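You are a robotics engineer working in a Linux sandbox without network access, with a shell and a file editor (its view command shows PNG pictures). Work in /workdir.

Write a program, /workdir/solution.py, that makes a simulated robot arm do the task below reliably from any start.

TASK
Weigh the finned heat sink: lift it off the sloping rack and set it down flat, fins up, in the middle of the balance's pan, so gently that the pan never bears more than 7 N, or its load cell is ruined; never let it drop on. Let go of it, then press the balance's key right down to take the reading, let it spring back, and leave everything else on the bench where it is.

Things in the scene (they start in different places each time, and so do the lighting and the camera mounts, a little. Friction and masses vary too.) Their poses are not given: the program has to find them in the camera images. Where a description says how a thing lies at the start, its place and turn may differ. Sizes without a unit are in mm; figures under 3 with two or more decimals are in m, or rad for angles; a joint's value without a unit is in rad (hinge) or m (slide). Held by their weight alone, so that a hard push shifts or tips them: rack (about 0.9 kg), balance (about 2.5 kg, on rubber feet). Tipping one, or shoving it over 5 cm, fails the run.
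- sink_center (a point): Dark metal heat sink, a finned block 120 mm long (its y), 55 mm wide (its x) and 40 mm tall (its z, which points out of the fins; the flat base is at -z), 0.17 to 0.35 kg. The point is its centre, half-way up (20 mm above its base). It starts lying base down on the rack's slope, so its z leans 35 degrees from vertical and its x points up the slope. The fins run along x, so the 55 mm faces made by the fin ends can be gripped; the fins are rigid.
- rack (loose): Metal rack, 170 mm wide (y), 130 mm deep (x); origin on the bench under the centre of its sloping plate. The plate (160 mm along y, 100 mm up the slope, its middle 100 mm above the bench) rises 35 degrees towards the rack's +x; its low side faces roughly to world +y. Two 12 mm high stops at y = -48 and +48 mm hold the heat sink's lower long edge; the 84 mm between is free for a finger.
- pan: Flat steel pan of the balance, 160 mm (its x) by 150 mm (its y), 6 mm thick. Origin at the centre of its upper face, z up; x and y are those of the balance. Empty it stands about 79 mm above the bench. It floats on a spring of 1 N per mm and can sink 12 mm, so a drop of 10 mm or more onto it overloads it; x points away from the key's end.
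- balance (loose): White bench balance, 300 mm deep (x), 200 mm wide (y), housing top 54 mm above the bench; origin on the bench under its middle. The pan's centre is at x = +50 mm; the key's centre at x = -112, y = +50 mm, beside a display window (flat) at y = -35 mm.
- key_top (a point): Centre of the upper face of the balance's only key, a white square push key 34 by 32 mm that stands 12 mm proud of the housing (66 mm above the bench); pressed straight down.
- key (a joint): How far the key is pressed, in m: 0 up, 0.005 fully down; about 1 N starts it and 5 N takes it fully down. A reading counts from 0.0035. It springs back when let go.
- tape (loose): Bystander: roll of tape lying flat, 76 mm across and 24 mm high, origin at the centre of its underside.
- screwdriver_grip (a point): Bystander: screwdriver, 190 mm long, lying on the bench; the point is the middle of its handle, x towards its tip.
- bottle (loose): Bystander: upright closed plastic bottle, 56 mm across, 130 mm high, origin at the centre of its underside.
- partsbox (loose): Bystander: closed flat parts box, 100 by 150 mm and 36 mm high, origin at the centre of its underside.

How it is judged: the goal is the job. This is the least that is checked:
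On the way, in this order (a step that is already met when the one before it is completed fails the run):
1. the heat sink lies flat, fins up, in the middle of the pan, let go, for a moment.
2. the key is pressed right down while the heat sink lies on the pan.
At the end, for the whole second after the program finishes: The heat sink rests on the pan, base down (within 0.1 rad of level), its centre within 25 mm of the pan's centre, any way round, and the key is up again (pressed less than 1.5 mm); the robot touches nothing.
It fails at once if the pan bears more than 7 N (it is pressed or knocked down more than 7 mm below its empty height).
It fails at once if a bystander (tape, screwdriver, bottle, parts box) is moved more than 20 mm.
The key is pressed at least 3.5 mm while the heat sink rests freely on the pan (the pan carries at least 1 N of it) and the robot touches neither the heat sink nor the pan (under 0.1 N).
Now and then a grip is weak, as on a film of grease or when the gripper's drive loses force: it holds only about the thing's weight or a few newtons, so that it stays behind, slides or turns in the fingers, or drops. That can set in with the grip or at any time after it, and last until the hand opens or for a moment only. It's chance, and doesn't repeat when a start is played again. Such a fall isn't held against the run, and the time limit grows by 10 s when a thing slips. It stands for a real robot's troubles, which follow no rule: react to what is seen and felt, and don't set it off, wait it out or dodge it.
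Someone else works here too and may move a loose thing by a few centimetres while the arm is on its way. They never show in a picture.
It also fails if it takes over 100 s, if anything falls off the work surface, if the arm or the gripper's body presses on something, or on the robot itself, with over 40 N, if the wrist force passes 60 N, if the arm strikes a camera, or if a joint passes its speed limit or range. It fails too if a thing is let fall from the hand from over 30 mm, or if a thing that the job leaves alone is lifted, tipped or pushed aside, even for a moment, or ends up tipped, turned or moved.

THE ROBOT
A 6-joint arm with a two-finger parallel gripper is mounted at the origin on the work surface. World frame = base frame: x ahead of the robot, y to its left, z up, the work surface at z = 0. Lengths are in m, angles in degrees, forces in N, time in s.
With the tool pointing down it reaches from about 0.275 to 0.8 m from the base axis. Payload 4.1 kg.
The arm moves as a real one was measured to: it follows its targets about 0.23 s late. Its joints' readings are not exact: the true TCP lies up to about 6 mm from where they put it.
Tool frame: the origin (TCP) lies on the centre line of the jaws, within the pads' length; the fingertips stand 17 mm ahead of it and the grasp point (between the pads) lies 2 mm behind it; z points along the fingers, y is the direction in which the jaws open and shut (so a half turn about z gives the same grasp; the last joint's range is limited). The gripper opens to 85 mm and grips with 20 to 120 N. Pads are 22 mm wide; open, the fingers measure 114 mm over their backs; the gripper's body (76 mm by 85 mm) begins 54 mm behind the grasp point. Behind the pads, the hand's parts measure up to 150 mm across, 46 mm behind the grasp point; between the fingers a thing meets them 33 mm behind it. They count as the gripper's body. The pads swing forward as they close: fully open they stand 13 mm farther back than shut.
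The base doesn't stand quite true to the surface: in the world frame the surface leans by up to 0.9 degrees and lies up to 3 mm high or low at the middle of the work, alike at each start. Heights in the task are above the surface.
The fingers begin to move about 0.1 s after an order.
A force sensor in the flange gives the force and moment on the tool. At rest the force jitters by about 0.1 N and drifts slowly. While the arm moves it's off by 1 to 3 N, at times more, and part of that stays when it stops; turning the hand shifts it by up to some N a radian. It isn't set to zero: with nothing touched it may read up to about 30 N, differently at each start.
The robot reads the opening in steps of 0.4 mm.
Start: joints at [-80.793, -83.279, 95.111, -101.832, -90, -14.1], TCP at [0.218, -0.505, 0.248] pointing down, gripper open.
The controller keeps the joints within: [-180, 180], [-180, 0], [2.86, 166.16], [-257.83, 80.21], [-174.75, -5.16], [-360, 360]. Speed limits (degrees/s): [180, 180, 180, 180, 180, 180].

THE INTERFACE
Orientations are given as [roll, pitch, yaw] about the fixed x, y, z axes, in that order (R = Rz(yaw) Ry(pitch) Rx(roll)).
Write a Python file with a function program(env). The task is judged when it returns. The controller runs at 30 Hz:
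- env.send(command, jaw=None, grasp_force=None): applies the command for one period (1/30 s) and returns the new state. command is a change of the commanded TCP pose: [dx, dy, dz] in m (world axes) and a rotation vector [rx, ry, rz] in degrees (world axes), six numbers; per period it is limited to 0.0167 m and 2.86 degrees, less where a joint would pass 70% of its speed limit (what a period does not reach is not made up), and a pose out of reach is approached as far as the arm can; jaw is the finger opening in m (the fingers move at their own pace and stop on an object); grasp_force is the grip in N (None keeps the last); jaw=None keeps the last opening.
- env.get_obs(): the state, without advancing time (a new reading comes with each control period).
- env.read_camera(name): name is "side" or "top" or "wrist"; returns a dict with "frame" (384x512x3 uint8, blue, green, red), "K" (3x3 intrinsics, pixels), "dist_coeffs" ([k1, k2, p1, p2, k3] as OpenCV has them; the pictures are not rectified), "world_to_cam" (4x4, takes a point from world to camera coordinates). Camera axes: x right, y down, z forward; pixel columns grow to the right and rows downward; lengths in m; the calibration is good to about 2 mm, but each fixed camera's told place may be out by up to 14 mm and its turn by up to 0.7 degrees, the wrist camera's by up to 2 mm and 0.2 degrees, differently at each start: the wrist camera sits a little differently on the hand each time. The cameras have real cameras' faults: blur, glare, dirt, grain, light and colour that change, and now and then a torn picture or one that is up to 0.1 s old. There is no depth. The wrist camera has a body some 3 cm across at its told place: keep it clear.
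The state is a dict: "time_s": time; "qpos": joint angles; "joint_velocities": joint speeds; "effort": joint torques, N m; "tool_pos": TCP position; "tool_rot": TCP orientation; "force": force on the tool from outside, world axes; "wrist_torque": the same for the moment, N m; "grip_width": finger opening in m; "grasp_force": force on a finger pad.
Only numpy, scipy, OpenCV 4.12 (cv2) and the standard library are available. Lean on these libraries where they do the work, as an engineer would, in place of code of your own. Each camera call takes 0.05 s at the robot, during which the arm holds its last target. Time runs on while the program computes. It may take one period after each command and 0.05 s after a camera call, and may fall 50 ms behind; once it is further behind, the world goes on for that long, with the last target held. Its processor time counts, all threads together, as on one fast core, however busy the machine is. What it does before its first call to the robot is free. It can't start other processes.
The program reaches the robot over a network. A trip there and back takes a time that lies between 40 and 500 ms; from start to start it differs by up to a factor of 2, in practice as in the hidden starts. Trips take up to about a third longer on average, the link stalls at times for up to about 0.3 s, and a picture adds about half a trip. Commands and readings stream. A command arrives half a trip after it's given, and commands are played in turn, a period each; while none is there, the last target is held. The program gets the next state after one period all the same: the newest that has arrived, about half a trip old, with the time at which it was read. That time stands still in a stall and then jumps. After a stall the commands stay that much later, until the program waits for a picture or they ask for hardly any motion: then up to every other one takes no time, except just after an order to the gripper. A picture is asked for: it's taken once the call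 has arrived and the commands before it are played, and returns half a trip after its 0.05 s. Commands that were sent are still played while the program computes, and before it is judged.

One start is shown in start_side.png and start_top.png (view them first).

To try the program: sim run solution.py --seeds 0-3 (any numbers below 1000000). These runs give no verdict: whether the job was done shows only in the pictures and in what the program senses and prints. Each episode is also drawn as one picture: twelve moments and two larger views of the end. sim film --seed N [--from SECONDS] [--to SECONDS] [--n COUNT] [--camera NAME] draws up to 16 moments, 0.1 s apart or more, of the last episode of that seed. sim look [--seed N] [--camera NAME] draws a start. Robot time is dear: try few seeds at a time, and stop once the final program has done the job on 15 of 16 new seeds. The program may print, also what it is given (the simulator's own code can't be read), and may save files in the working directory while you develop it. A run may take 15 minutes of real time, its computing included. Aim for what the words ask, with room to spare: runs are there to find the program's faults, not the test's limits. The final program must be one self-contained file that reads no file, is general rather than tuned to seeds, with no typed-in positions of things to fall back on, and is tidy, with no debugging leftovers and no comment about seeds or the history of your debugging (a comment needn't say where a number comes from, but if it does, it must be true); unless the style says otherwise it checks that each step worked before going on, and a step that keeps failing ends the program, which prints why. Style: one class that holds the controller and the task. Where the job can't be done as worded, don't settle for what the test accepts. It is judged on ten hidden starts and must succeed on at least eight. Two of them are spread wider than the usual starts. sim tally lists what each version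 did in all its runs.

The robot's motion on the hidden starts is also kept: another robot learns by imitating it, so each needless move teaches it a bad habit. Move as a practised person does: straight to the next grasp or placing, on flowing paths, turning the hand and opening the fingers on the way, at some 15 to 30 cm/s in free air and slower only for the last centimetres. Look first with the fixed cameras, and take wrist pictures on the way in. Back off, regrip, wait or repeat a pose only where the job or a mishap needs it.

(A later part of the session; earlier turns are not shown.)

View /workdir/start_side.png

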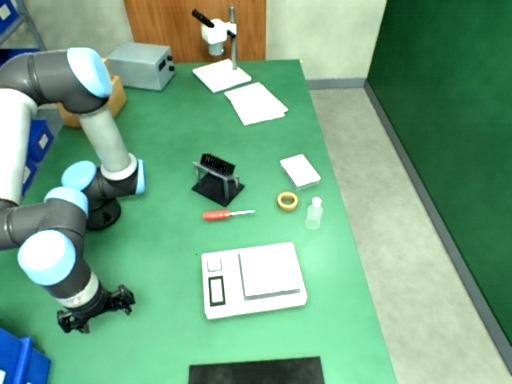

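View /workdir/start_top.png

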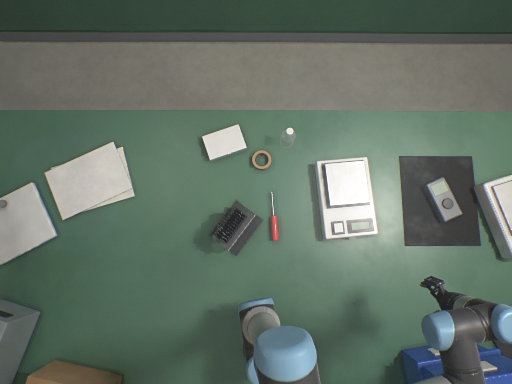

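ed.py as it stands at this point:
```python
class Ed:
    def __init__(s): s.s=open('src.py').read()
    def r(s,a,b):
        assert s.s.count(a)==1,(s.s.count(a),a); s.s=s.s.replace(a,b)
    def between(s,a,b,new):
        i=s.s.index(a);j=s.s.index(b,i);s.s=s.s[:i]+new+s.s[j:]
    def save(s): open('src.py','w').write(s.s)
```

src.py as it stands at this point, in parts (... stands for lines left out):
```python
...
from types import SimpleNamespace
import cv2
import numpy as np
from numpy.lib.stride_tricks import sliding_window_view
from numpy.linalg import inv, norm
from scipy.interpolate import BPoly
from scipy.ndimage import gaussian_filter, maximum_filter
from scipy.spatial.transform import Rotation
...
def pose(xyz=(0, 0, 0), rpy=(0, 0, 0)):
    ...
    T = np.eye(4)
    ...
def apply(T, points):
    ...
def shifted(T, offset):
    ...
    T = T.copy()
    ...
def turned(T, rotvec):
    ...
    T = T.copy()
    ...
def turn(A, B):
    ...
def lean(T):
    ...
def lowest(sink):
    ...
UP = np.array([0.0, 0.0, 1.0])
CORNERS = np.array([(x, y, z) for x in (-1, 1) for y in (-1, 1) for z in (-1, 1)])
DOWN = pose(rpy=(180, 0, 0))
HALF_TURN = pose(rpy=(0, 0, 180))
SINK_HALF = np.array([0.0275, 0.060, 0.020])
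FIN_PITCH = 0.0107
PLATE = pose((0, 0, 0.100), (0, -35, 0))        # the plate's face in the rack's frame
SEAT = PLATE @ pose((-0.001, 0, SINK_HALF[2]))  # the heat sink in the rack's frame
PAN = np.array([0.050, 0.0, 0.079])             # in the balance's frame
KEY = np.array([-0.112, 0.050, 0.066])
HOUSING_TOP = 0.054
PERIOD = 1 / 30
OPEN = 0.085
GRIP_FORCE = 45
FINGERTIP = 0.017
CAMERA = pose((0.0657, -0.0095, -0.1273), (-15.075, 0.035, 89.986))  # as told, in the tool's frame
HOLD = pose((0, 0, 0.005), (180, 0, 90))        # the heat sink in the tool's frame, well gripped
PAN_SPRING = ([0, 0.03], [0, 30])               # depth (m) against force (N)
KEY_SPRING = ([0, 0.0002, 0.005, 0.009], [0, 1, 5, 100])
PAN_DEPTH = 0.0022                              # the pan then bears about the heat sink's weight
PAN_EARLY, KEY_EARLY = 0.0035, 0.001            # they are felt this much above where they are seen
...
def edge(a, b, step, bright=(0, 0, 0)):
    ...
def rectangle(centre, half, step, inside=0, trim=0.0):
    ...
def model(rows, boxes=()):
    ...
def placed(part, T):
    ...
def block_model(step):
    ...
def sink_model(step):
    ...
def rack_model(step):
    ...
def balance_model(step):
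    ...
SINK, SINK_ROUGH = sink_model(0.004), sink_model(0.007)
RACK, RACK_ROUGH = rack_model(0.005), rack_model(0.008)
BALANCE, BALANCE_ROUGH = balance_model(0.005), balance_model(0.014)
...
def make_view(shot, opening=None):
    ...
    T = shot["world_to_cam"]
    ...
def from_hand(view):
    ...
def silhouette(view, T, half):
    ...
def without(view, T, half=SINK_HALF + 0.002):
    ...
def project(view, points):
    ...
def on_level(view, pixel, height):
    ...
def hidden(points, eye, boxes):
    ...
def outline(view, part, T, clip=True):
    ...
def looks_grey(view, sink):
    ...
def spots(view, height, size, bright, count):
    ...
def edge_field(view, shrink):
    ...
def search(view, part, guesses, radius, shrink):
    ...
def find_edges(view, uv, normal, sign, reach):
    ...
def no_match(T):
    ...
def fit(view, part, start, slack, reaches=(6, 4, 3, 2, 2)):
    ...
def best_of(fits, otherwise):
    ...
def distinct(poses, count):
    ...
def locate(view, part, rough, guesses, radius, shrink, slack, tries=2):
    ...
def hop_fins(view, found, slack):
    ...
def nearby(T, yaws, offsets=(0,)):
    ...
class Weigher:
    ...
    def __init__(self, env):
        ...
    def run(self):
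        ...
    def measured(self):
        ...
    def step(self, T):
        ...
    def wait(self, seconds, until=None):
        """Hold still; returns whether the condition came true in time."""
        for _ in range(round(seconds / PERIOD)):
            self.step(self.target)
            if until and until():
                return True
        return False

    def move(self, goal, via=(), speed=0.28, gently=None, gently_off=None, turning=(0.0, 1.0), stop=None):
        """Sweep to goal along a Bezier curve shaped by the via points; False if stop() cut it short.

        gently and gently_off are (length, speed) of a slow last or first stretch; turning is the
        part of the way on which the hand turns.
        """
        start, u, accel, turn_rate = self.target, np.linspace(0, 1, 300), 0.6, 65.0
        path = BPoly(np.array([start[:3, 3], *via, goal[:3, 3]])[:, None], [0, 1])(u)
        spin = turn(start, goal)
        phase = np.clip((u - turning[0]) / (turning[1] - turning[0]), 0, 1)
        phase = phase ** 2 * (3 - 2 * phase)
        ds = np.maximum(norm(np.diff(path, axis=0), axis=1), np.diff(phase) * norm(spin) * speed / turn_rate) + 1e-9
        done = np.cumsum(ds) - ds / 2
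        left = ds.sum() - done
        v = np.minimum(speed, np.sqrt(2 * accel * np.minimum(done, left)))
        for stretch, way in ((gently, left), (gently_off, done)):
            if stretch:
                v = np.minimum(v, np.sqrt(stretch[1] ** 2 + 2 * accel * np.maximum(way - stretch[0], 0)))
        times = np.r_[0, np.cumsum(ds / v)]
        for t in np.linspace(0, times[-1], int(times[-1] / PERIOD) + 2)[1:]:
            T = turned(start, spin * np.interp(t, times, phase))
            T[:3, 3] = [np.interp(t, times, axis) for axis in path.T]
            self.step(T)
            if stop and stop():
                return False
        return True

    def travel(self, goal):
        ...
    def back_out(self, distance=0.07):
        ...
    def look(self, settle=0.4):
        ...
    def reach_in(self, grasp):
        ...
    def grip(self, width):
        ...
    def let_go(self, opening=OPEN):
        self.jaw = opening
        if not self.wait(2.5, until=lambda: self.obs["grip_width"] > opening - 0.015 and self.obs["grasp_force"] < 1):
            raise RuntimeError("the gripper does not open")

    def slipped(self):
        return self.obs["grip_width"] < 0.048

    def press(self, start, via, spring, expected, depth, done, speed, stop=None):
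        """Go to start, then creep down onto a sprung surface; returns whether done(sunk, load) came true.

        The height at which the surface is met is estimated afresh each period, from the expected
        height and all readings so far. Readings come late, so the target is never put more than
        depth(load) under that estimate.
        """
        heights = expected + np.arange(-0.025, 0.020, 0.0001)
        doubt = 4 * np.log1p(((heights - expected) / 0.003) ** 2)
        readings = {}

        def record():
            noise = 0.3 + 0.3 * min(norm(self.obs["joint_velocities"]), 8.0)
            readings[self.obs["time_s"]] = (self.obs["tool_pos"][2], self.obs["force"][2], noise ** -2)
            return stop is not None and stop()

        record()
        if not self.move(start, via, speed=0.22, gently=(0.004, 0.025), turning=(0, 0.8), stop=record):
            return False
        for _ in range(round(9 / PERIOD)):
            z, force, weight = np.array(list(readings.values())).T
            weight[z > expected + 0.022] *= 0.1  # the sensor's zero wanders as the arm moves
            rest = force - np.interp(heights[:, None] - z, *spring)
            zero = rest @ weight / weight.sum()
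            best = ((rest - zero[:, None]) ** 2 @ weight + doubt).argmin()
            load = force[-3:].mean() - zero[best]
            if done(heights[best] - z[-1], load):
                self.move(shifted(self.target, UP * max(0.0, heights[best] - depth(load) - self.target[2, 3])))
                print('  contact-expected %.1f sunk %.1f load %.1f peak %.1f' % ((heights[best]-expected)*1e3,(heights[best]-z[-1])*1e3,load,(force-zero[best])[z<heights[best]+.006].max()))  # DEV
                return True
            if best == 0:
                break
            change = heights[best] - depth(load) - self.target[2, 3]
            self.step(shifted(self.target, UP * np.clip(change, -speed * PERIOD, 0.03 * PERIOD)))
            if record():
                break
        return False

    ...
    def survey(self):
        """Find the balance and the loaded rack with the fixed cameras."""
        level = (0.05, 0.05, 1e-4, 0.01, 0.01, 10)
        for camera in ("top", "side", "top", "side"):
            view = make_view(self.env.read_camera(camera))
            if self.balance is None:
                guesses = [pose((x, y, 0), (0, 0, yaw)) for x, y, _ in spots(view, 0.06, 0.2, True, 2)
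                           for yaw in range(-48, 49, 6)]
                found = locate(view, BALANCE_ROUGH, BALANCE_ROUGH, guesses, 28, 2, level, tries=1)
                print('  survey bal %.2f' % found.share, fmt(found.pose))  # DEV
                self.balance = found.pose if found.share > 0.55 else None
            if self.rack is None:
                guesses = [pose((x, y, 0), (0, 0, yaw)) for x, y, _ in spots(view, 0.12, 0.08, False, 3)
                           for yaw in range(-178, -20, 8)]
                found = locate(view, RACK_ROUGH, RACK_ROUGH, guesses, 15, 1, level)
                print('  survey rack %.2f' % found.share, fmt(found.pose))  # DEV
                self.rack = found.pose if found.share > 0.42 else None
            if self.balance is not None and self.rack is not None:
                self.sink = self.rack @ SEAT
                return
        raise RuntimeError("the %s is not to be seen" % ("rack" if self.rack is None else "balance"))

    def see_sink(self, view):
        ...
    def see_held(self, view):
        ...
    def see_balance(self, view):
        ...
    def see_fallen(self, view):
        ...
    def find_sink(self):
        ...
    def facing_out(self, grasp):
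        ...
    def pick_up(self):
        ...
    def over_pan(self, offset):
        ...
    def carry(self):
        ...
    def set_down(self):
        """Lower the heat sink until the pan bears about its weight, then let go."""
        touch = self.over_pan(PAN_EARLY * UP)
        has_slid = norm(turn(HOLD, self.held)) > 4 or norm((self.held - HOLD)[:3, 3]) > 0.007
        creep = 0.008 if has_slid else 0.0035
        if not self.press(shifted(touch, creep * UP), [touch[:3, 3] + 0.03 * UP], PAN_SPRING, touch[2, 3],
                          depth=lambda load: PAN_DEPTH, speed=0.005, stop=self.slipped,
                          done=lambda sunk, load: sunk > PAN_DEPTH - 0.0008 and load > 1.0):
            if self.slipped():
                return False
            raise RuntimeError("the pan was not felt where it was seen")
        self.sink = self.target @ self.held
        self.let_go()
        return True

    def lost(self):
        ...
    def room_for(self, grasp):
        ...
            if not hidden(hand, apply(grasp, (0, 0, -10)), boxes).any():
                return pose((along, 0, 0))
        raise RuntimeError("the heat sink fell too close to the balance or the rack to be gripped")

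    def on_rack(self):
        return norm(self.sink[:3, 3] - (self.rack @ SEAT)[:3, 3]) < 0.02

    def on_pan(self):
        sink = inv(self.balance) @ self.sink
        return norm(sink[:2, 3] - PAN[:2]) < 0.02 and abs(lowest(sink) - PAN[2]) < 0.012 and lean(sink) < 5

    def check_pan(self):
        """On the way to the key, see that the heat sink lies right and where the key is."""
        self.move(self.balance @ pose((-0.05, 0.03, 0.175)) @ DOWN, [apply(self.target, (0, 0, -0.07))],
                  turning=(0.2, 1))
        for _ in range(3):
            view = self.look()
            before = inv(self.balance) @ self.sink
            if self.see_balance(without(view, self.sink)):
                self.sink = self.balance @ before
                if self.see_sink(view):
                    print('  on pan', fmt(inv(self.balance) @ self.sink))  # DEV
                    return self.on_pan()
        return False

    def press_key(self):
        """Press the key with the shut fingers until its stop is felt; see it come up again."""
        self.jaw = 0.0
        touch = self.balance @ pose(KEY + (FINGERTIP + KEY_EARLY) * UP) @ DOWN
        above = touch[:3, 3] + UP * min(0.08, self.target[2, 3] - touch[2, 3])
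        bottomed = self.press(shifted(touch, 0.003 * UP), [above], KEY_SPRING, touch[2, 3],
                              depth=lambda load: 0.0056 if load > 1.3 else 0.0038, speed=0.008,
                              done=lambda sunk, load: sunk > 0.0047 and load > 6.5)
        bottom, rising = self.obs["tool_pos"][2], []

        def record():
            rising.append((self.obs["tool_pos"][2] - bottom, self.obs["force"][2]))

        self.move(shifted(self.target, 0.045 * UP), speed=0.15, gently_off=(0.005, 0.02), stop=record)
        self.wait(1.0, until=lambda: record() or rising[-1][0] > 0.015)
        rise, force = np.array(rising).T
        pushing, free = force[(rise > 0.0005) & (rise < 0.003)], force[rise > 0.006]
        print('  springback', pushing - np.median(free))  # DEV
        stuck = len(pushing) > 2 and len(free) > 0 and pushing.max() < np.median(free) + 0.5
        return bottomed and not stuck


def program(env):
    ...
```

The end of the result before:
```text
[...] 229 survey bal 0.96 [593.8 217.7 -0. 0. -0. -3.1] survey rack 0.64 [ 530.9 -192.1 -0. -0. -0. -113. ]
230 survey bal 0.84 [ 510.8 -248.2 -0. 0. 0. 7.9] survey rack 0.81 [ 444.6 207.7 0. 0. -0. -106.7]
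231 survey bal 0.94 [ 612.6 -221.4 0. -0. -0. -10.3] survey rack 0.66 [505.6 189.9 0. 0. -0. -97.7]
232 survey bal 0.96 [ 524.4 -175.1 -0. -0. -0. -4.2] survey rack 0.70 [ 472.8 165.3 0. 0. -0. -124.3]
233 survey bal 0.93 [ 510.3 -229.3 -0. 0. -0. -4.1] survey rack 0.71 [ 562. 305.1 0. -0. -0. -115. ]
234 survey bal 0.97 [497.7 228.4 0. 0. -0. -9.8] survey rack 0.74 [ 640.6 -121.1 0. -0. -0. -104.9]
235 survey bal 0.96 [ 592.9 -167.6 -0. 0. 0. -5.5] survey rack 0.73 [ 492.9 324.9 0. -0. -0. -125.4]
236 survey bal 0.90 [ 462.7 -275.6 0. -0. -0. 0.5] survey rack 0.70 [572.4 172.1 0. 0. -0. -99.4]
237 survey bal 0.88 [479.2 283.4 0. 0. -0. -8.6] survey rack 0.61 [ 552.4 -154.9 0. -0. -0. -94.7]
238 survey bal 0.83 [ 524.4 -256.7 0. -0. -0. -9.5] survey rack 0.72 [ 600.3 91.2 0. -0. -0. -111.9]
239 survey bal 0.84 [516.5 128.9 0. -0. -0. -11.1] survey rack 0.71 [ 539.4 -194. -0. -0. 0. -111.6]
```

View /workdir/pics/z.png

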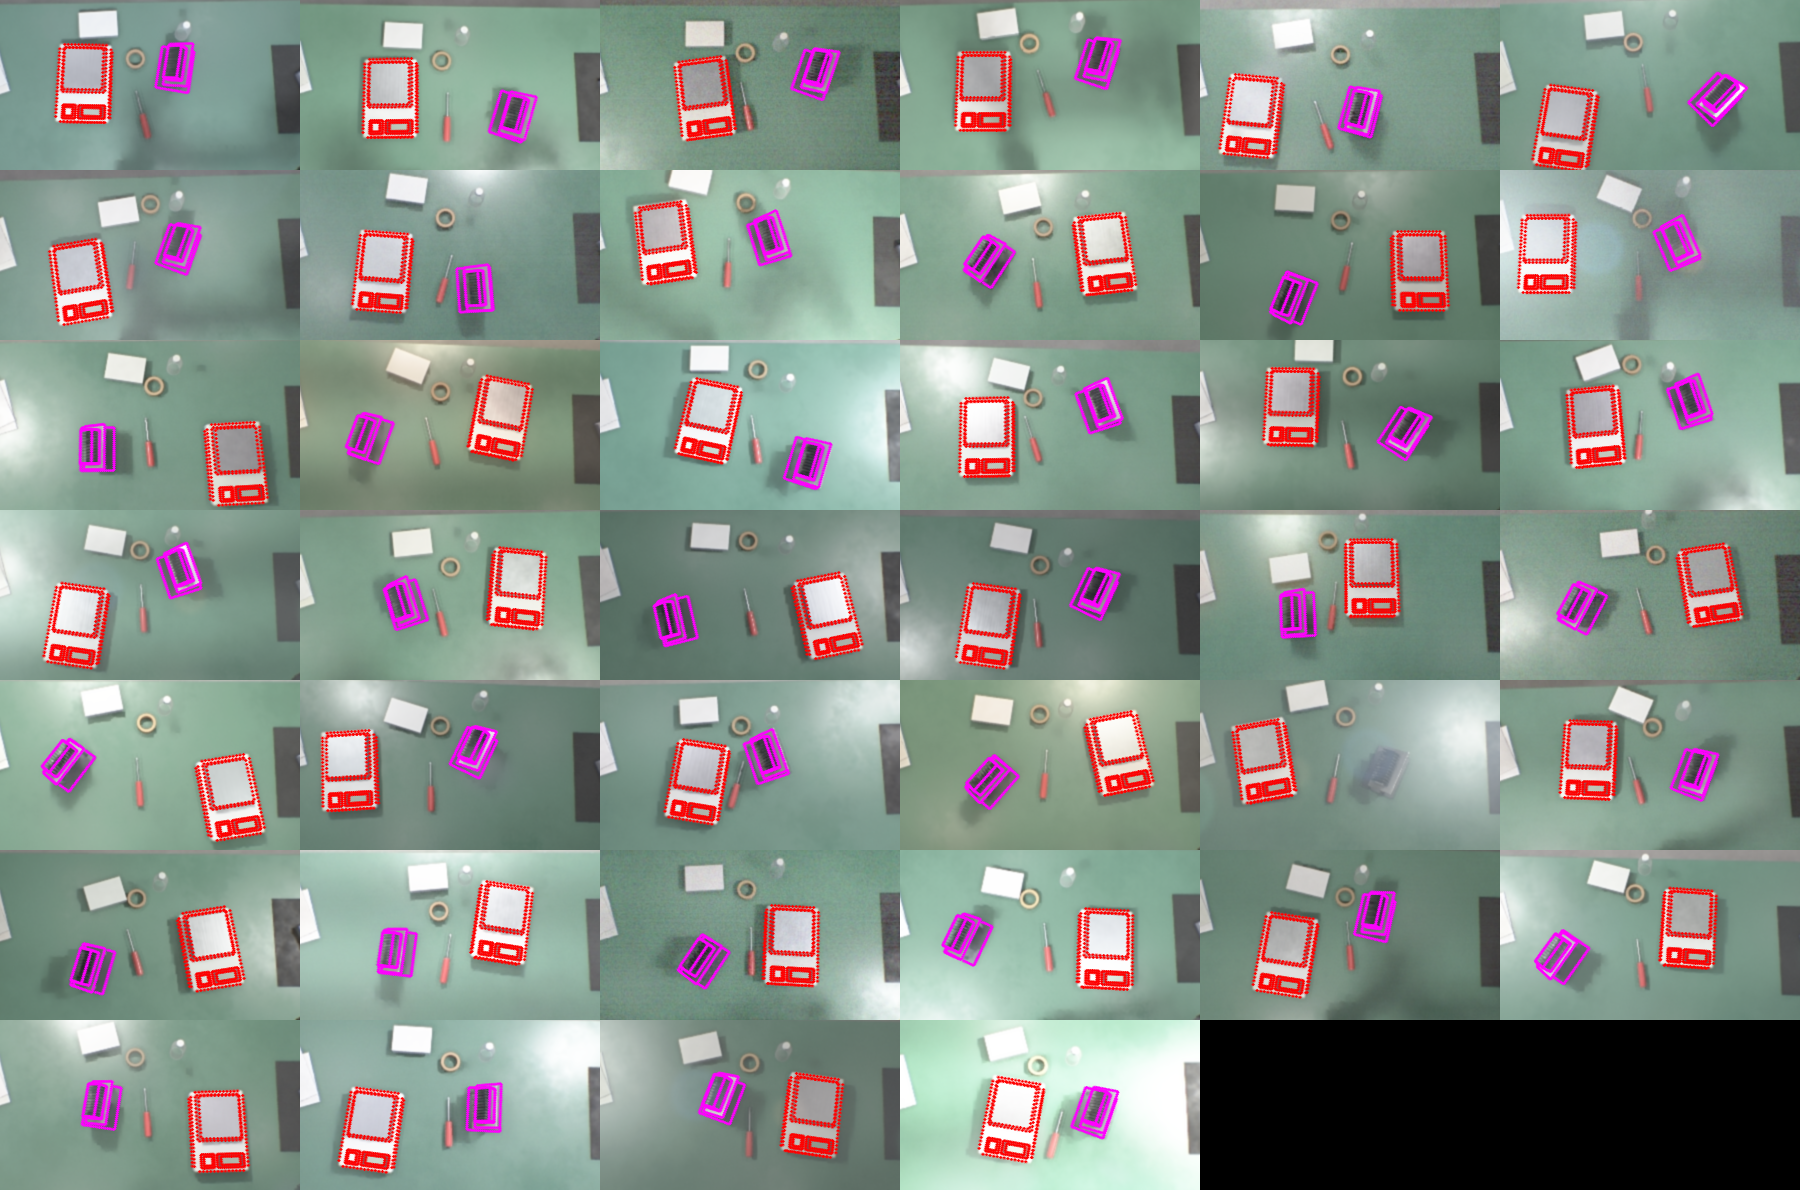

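```bash
cd /workdir; python3 - <<'E'
from ed import Ed
e=Ed()
e.r("""            if self.rack is None:
                guesses""","""            if self.balance is not None:
                view = without(view, shifted(self.balance, 0.04 * UP), (0.155, 0.105, 0.04))
            if self.rack is None:
                guesses""")
e.r("    def press(self, start, via, spring, expected, depth, done, speed, stop=None):","    def press(self, start, via, spring, expected, depth, done, speed, stop=None):")
e.r("creep down onto a sprung surface; returns whether done(sunk, load) came true.","creep down onto a sprung surface until done(sunk, load); returns that load, or None.")
e.r("""turning=(0, 0.8), stop=record):
            return False""","""turning=(0, 0.8), stop=record):
            return None""")
e.r("""# DEV
                return True
            if best == 0:""","""# DEV
                return load
            if best == 0:""")
e.r("""            if record():
                break
        return False""","""            if record():
                break
        return None""")
e.between("        if not self.press(shifted(touch, creep","        self.sink = self.target @ self.held\n        self.let_go()","""        load = self.press(shifted(touch, creep * UP), [touch[:3, 3] + 0.03 * UP], PAN_SPRING, touch[2, 3],
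                          depth=lambda load: PAN_DEPTH, speed=0.005, stop=self.slipped,
                          done=lambda sunk, load: sunk > PAN_DEPTH - 0.0008 and load > 1.0)
        if self.slipped():
            return False
        if load is None:
            raise RuntimeError("the pan was not felt where it was seen")
        print("the pan takes the heat sink, with %.1f N" % load)
""")
e.r("""                    print('  on pan', fmt(inv(self.balance) @ self.sink))  # DEV
""","""                    print("the heat sink lies %.0f mm from the pan's centre, %.1f degrees off level"
                          % (1000 * self.off_centre(), lean(inv(self.balance) @ self.sink)))
""")
e.r("""    def on_pan(self):
        sink = inv(self.balance) @ self.sink
        return norm(sink[:2, 3] - PAN[:2]) < 0.02 and""","""    def off_centre(self):
        return norm(apply(inv(self.balance), self.sink[:3, 3])[:2] - PAN[:2])

    def on_pan(self):
        sink = inv(self.balance) @ self.sink
        return self.off_centre() < 0.02 and""")
e.r("bottomed = self.press(shifted(touch, 0.003 * UP), [above], KEY_SPRING, touch[2, 3],\n                              depth=lambda load: 0.0056 if load > 1.3 else 0.0038, speed=0.008,\n                              done",
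    "load = self.press(shifted(touch, 0.003 * UP), [above], KEY_SPRING, touch[2, 3],\n                          depth=lambda load: 0.0058 if load > 1.3 else 0.0038, speed=0.008,\n                          done")
e.r("        return bottomed and not stuck","""        print("the key's stop was not felt" if load is None else "the key is pressed to its stop, with %.1f N" % load)
        return load is not None and not stuck""")
e.save()
E
grep -v '# DEV' src.py > solution.py; python3 -m pyflakes solution.py 2>/dev/null; awk 'length>120' solution.py; sed -n '/^class Weigher/,$p' solution.py
```

```text
class Weigher:
    """The arm's controller and the weighing task."""

    def __init__(self, env):
        self.env = env
        self.obs = env.get_obs()
        self.target = self.measured()
        self.jaw = OPEN
        self.rack = self.balance = None   # world poses, as last seen
        self.sink = None                  # world pose of the heat sink while it is not held
        self.held = None                  # its pose in the tool's frame while it is

    def run(self):
        self.survey()
        for _ in range(6):
            if lean(self.sink) > 60:
                raise RuntimeError("the heat sink fell on its side, and cannot be set fins up from there")
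            if not self.on_pan():
                if not self.pick_up():
                    self.find_sink()
                    continue
                if not (self.carry() and self.set_down()):
                    self.lost()
                    continue
            if self.check_pan():
                break
            self.find_sink()
        else:
            raise RuntimeError("the heat sink could not be brought onto the pan")
        if not any(self.press_key() for _ in range(3)):
            raise RuntimeError("the key did not go right down and spring back")

    # ---- motion

    def measured(self):
        return pose(self.obs["tool_pos"], self.obs["tool_rot"])

    def step(self, T):
        command = np.r_[T[:3, 3] - self.target[:3, 3], turn(self.target, T)]
        self.obs = self.env.send(command, jaw=self.jaw, grasp_force=GRIP_FORCE)
        self.target = T

    def wait(self, seconds, until=None):
        """Hold still; returns whether the condition came true in time."""
        for _ in range(round(seconds / PERIOD)):
            self.step(self.target)
            if until and until():
                return True
        return False

    def move(self, goal, via=(), speed=0.28, gently=None, gently_off=None, turning=(0.0, 1.0), stop=None):
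        """Sweep to goal along a Bezier curve shaped by the via points; False if stop() cut it short.

        gently and gently_off are (length, speed) of a slow last or first stretch; turning is the
        part of the way on which the hand turns.
        """
        start, u, accel, turn_rate = self.target, np.linspace(0, 1, 300), 0.6, 65.0
        path = BPoly(np.array([start[:3, 3], *via, goal[:3, 3]])[:, None], [0, 1])(u)
        spin = turn(start, goal)
        phase = np.clip((u - turning[0]) / (turning[1] - turning[0]), 0, 1)
        phase = phase ** 2 * (3 - 2 * phase)
        ds = np.maximum(norm(np.diff(path, axis=0), axis=1), np.diff(phase) * norm(spin) * speed / turn_rate) + 1e-9
        done = np.cumsum(ds) - ds / 2
        left = ds.sum() - done
        v = np.minimum(speed, np.sqrt(2 * accel * np.minimum(done, left)))
        for stretch, way in ((gently, left), (gently_off, done)):
            if stretch:
                v = np.minimum(v, np.sqrt(stretch[1] ** 2 + 2 * accel * np.maximum(way - stretch[0], 0)))
        times = np.r_[0, np.cumsum(ds / v)]
        for t in np.linspace(0, times[-1], int(times[-1] / PERIOD) + 2)[1:]:
            T = turned(start, spin * np.interp(t, times, phase))
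            T[:3, 3] = [np.interp(t, times, axis) for axis in path.T]
            self.step(T)
            if stop and stop():
                return False
        return True

    def travel(self, goal):
        """Move through free air, arching over what stands on the bench if the way is long."""
        a, b = self.target[:3, 3], goal[:3, 3]
        arch = min(0.3 * norm((b - a)[:2]), 0.07)
        via = 0.25 * a + 0.75 * b
        via[2] = max(via[2], b[2] + arch)
        via[0] = max(via[0], 0.40) if a[1] * b[1] < 0 else via[0]
        self.move(goal, [a + 0.1 * UP, via] if a[2] < min(0.16, b[2]) else [via])

    def back_out(self, distance=0.07):
        self.move(self.target @ pose((0, 0, -distance)), speed=0.2)

    def look(self, settle=0.4):
        """Wrist picture, once the lagging arm has nearly caught up."""
        self.wait(settle)
        shot = self.env.read_camera("wrist")
        self.obs = self.env.get_obs()
        if norm(self.obs["tool_pos"] - self.target[:3, 3]) > 0.004 or norm(turn(self.measured(), self.target)) > 1.5:
            self.wait(0.7)
            self.target = self.measured()  # the controller could not follow the whole way
        return make_view(shot, self.obs["grip_width"])

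    def reach_in(self, grasp):
        """Slide the open fingers down round the heat sink; backs out if they bump into something."""
        rest = self.obs["force"]
        if self.move(grasp, [apply(grasp, (0, 0, -0.06))], speed=0.16, gently=(0.012, 0.05), turning=(0, 0.7),
                     stop=lambda: norm(self.obs["force"] - rest) > 12):
            self.wait(0.13)
            return True
        print("the fingers bumped into something")
        self.back_out()
        return False

    def grip(self, width):
        """Shut the fingers on a thing of this width; a grip that feels weak is taken again."""
        opening = self.jaw
        for _ in range(3):
            self.jaw = 0.0
            self.wait(2.0, until=lambda: self.obs["grasp_force"] > 0.4 * GRIP_FORCE
                      or self.obs["grip_width"] < width - 0.008)
            around = abs(self.obs["grip_width"] - width) < 0.005
            if around and self.obs["grasp_force"] > 0.2 * GRIP_FORCE:
                return True
            print("the grip is weak" if around else "the fingers did not close on the heat sink")
            self.let_go(opening)
            if not around:
                break
        self.back_out()
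        return False

    def let_go(self, opening=OPEN):
        self.jaw = opening
        if not self.wait(2.5, until=lambda: self.obs["grip_width"] > opening - 0.015 and self.obs["grasp_force"] < 1):
            raise RuntimeError("the gripper does not open")

    def slipped(self):
        return self.obs["grip_width"] < 0.048

    def press(self, start, via, spring, expected, depth, done, speed, stop=None):
        """Go to start, then creep down onto a sprung surface until done(sunk, load); returns that load, or None.

        The height at which the surface is met is estimated afresh each period, from the expected
        height and all readings so far. Readings come late, so the target is never put more than
        depth(load) under that estimate.
        """
        heights = expected + np.arange(-0.025, 0.020, 0.0001)
        doubt = 4 * np.log1p(((heights - expected) / 0.003) ** 2)
        readings = {}

        def record():
            noise = 0.3 + 0.3 * min(norm(self.obs["joint_velocities"]), 8.0)
            readings[self.obs["time_s"]] = (self.obs["tool_pos"][2], self.obs["force"][2], noise ** -2)
            return stop is not None and stop()

        record()
        if not self.move(start, via, speed=0.22, gently=(0.004, 0.025), turning=(0, 0.8), stop=record):
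            return None
        for _ in range(round(9 / PERIOD)):
            z, force, weight = np.array(list(readings.values())).T
            weight[z > expected + 0.022] *= 0.1  # the sensor's zero wanders as the arm moves
            rest = force - np.interp(heights[:, None] - z, *spring)
            zero = rest @ weight / weight.sum()
            best = ((rest - zero[:, None]) ** 2 @ weight + doubt).argmin()
            load = force[-3:].mean() - zero[best]
            if done(heights[best] - z[-1], load):
                self.move(shifted(self.target, UP * max(0.0, heights[best] - depth(load) - self.target[2, 3])))
                return load
            if best == 0:
                break
            change = heights[best] - depth(load) - self.target[2, 3]
            self.step(shifted(self.target, UP * np.clip(change, -speed * PERIOD, 0.03 * PERIOD)))
            if record():
                break
        return None

    # ---- seeing

    def survey(self):
        """Find the balance and the loaded rack with the fixed cameras."""
        level = (0.05, 0.05, 1e-4, 0.01, 0.01, 10)
        for camera in ("top", "side", "top", "side"):
            view = make_view(self.env.read_camera(camera))
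            if self.balance is None:
                guesses = [pose((x, y, 0), (0, 0, yaw)) for x, y, _ in spots(view, 0.06, 0.2, True, 2)
                           for yaw in range(-48, 49, 6)]
                found = locate(view, BALANCE_ROUGH, BALANCE_ROUGH, guesses, 28, 2, level, tries=1)
                self.balance = found.pose if found.share > 0.55 else None
            if self.balance is not None:
                view = without(view, shifted(self.balance, 0.04 * UP), (0.155, 0.105, 0.04))
            if self.rack is None:
                guesses = [pose((x, y, 0), (0, 0, yaw)) for x, y, _ in spots(view, 0.12, 0.08, False, 3)
                           for yaw in range(-178, -20, 8)]
                found = locate(view, RACK_ROUGH, RACK_ROUGH, guesses, 15, 1, level)
                self.rack = found.pose if found.share > 0.42 else None
            if self.balance is not None and self.rack is not None:
                self.sink = self.rack @ SEAT
                return
        raise RuntimeError("the %s is not to be seen" % ("rack" if self.rack is None else "balance"))

    def see_sink(self, view):
        """Correct the pose of the resting heat sink from a close picture."""
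        slack = (0.004, 0.005, 0.004, 0.7, 0.7, 2)
        if self.on_rack():
            rack = locate(view, RACK, RACK_ROUGH, nearby(self.rack, range(-12, 13, 4)), 108, 3,
                          (0.05, 0.05, 0.005, 0.7, 0.7, 10))
            if rack.share > 0.3:
                self.rack, self.sink = rack.pose, rack.pose @ SEAT
        found = best_of([fit(view, SINK, self.sink @ pose((0, y, 0)), slack, (4, 3, 2, 2))
                         for y in (-0.004, 0, 0.004)], None)
        if found.share < (0.45 if self.on_rack() or self.on_pan() else 0.7):
            slack = (0.02, 0.02, 0.006, 4, 4, 6)
            wide = locate(view, SINK, SINK_ROUGH, nearby(self.sink, range(-30, 31, 5)), 72, 2, slack, tries=4)
            found = hop_fins(view, best_of([found, wide, fit(view, SINK, self.sink, slack)], None), slack)
        if found.share > 0.4:
            self.sink = found.pose
        return found.share > 0.4

    def see_held(self, view):
        """Measure how the heat sink sits in the fingers; it may have slid or turned between the pads."""
        view, slack = from_hand(view), (0.002, 0.006, 0.006, 3, 0.4, 0.4)
        found = fit(view, SINK, self.held, slack, (9, 6, 4, 3, 2, 2))
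        if found.share < 0.68:
            guesses = [shifted(HOLD, z * UP) @ pose(rpy=(tilt, 0, 0))
                       for z in np.arange(-0.008, 0.028, 0.005) for tilt in range(-45, 46, 5)]
            found = best_of([found, locate(view, SINK, SINK_ROUGH, guesses, (6, 70), 2, slack, tries=6)], None)
            found = hop_fins(view, found, slack)
        if found.share > 0.5:
            self.held = found.pose
        return found.share > 0.5

    def see_balance(self, view):
        """Correct the balance's pose from a close picture; True if enough of it shows to be sure."""
        slack = (0.05, 0.05, 0.008, 0.6, 0.6, 10)
        found = fit(view, BALANCE, self.balance, slack)
        if found.share < 0.7 or found.doubt > 0.003:
            guesses = nearby(self.balance, (-4, 0, 4), (-0.04, 0, 0.04))
            found = best_of([found, locate(view, BALANCE, BALANCE_ROUGH, guesses, 48, 3, slack, tries=3)], None)
        if found.share > 0.42:
            self.balance = found.pose
        return found.share > 0.42 and found.doubt < 0.003

    def see_fallen(self, view):
        """Find the heat sink anywhere in a wrist picture: on the rack, the balance or the bench."""
        slack = (0.02, 0.02, 0.006, 4, 4, 8)
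        found = locate(view, SINK, SINK_ROUGH, nearby(self.rack @ SEAT, range(-40, 41, 5)), 40, 2, slack)
        if found.share < 0.55:
            fits, view = [found], without(view, self.rack @ PLATE, (0.054, 0.084, 0.003))
            for x, y, _ in spots(view, 0.04, 0.07, False, 2):
                ways = [(0, 0), (0, 90), (0, 270)]  # height of the ground, turn about the long axis
                if (np.abs(apply(inv(self.balance), (x, y, 0))[:2]) < (0.15, 0.10)).all():
                    ways = [(0, 0), (HOUSING_TOP, 0), (PAN[2], 0)]
                for ground, tip in ways:
                    centre = pose((x, y, self.balance[2, 3] + ground + SINK_HALF[0 if tip else 2]))
                    guesses = [T @ pose(rpy=(0, tip, 0)) for T in nearby(centre, range(0, 180, 6))]
                    fits.append(locate(view, SINK, SINK_ROUGH, guesses, 56, 2, slack, tries=3))
            likely = sorted((f for f in fits if f.share > 0.25 and looks_grey(view, f.pose)), key=lambda f: f.evidence)
            fits = [hop_fins(view, f, slack) for f in likely[-2:]]
            found = best_of([f for f in fits if lowest(f.pose) > self.balance[2, 3] - 0.007], self.sink)
        sure = found.share > 0.48 and found.evidence > 30
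        if sure:
            self.sink = found.pose
        return sure

    def find_sink(self):
        """Look for the heat sink where it was lost, then wherever the cameras show something dark."""
        self.jaw = OPEN
        places = [self.sink[:2, 3]]
        for tried, (x, y) in enumerate(places):
            if any(norm(place - (x, y)) < 0.04 for place in places[:tried]):
                continue
            outward = np.degrees(np.arctan2(y, x))
            yaw = np.degrees(np.arctan2(self.target[1, 0], self.target[0, 0]))
            self.travel(pose((x, y, 0.26), (180, 0, np.clip(yaw, outward - 45, outward + 45))))
            view = self.look()
            if self.see_fallen(view):
                return
            if tried == 0:
                top = make_view(self.env.read_camera("top"))
                dark = np.vstack([spots(view, 0.04, 0.07, False, 1), spots(top, 0.04, 0.07, False, 3)])
                places += sorted([*dark[:, :2], self.rack[:2, 3]], key=lambda place: norm(place - (x, y)))
        raise RuntimeError("the heat sink is nowhere to be seen on its base or its side")

    # ---- the task's steps

    def facing_out(self, grasp):
        """Of a grasp and its half turn, the one with the camera away from the robot."""
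        return max(grasp, grasp @ HALF_TURN, key=lambda T: T[0, 0] + T[:2, 0] @ T[:2, 3])

    def pick_up(self):
        """Grip the heat sink across its fin ends, square to its base."""
        self.jaw = OPEN if self.on_rack() else 0.074
        for distance in (0.09, 0.12, 0.16):
            self.travel(self.facing_out(self.sink @ inv(HOLD)) @ pose((0, 0, -distance)))
            if self.see_sink(self.look()):
                break
        else:
            print("the heat sink is not where it was")
            return False
        grasp, shift = self.facing_out(self.sink @ inv(HOLD)), pose()
        if self.on_rack():
            self.balance[2, 3] = self.sink[2, 3] - SEAT[2, 3]  # the bench's height, as the arm finds it
        else:
            shift = self.room_for(grasp)
        self.held = inv(shift) @ HOLD
        return self.reach_in(grasp @ shift) and self.grip(2 * SINK_HALF[0])

    def over_pan(self, offset):
        """Tool pose that holds the heat sink level, its base at this offset from the pan's centre."""
        return self.balance @ pose(PAN + offset + SINK_HALF[2] * UP, (0, 0, -90)) @ inv(self.held)

    def carry(self):
        """Lift the heat sink, swing it over the pan and measure both there."""
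        viewpoint = (0.012, 0.010, 0.05)  # from here the pan shows all round the heat sink
        goal = self.over_pan(viewpoint)
        a, b = self.target[:3, 3], goal[:3, 3]
        rise, middle = a.copy(), (a + b) / 2
        rise[2], middle[2] = 0.25, 0.22 if norm((b - a)[:2]) > 0.1 else b[2]
        arrived = self.move(goal, [rise, middle, b + 0.04 * UP], turning=(0.1, 0.85), stop=self.slipped)
        for _ in range(3):
            if not arrived:
                break
            view = self.look(0.5)
            if self.slipped():
                break
            if self.see_held(view):
                if self.see_balance(without(view, inv(view.T) @ inv(CAMERA) @ self.held)):
                    return True
                arrived = self.move(self.over_pan(viewpoint), stop=self.slipped)
        else:
            raise RuntimeError("the heat sink or the balance cannot be made out from above the pan")
        return False

    def set_down(self):
        """Lower the heat sink until the pan bears about its weight, then let go."""
        touch = self.over_pan(PAN_EARLY * UP)
        has_slid = norm(turn(HOLD, self.held)) > 4 or norm((self.held - HOLD)[:3, 3]) > 0.007
        creep = 0.008 if has_slid else 0.0035
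        load = self.press(shifted(touch, creep * UP), [touch[:3, 3] + 0.03 * UP], PAN_SPRING, touch[2, 3],
                          depth=lambda load: PAN_DEPTH, speed=0.005, stop=self.slipped,
                          done=lambda sunk, load: sunk > PAN_DEPTH - 0.0008 and load > 1.0)
        if self.slipped():
            return False
        if load is None:
            raise RuntimeError("the pan was not felt where it was seen")
        print("the pan takes the heat sink, with %.1f N" % load)
        self.sink = self.target @ self.held
        self.let_go()
        return True

    def lost(self):
        """The fingers are empty: the heat sink stayed on the rack, or it fell and must be looked for."""
        print("the heat sink slipped out of the fingers")
        self.jaw = OPEN
        self.sink, seat = self.measured() @ self.held, self.rack @ SEAT
        if norm(self.sink[:3, 3] - seat[:3, 3]) < 0.07:
            self.sink = seat
        else:
            self.find_sink()

    def room_for(self, grasp):
        """Shift along a fallen heat sink that keeps the hand off the balance and the rack's plate."""
        fingers = CORNERS * (0.014, self.jaw / 2 + 0.018, 0.010)
        knuckles = CORNERS * (0.022, self.jaw / 2 + 0.036, 0.010) - 0.055 * UP
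        boxes = placed(BALANCE, self.balance).boxes + placed(RACK, self.rack).boxes[:1]
        for along in (0, 0.02, -0.02, 0.04, -0.04):
            hand = apply(grasp @ pose((along, 0, 0)), np.vstack([fingers, knuckles]))
            if not hidden(hand, apply(grasp, (0, 0, -10)), boxes).any():
                return pose((along, 0, 0))
        raise RuntimeError("the heat sink fell too close to the balance or the rack to be gripped")

    def on_rack(self):
        return norm(self.sink[:3, 3] - (self.rack @ SEAT)[:3, 3]) < 0.02

    def off_centre(self):
        return norm(apply(inv(self.balance), self.sink[:3, 3])[:2] - PAN[:2])

    def on_pan(self):
        sink = inv(self.balance) @ self.sink
        return self.off_centre() < 0.02 and abs(lowest(sink) - PAN[2]) < 0.012 and lean(sink) < 5

    def check_pan(self):
        """On the way to the key, see that the heat sink lies right and where the key is."""
        self.move(self.balance @ pose((-0.05, 0.03, 0.175)) @ DOWN, [apply(self.target, (0, 0, -0.07))],
                  turning=(0.2, 1))
        for _ in range(3):
            view = self.look()
            before = inv(self.balance) @ self.sink
            if self.see_balance(without(view, self.sink)):
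                self.sink = self.balance @ before
                if self.see_sink(view):
                    print("the heat sink lies %.0f mm from the pan's centre, %.1f degrees off level"
                          % (1000 * self.off_centre(), lean(inv(self.balance) @ self.sink)))
                    return self.on_pan()
        return False

    def press_key(self):
        """Press the key with the shut fingers until its stop is felt; see it come up again."""
        self.jaw = 0.0
        touch = self.balance @ pose(KEY + (FINGERTIP + KEY_EARLY) * UP) @ DOWN
        above = touch[:3, 3] + UP * min(0.08, self.target[2, 3] - touch[2, 3])
        load = self.press(shifted(touch, 0.003 * UP), [above], KEY_SPRING, touch[2, 3],
                          depth=lambda load: 0.0058 if load > 1.3 else 0.0038, speed=0.008,
                          done=lambda sunk, load: sunk > 0.0047 and load > 6.5)
        bottom, rising = self.obs["tool_pos"][2], []

        def record():
            rising.append((self.obs["tool_pos"][2] - bottom, self.obs["force"][2]))

        self.move(shifted(self.target, 0.045 * UP), speed=0.15, gently_off=(0.005, 0.02), stop=record)
        self.wait(1.0, until=lambda: record() or rising[-1][0] > 0.015)
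        rise, force = np.array(rising).T
        pushing, free = force[(rise > 0.0005) & (rise < 0.003)], force[rise > 0.006]
        stuck = len(pushing) > 2 and len(free) > 0 and pushing.max() < np.median(free) + 0.5
        print("the key's stop was not felt" if load is None else "the key is pressed to its stop, with %.1f N" % load)
        return load is not None and not stuck


def program(env):
    try:
        Weigher(env).run()
    except RuntimeError as reason:
        print("stopped:", reason)
    else:
        print("the heat sink is on the pan and the reading is taken")
```

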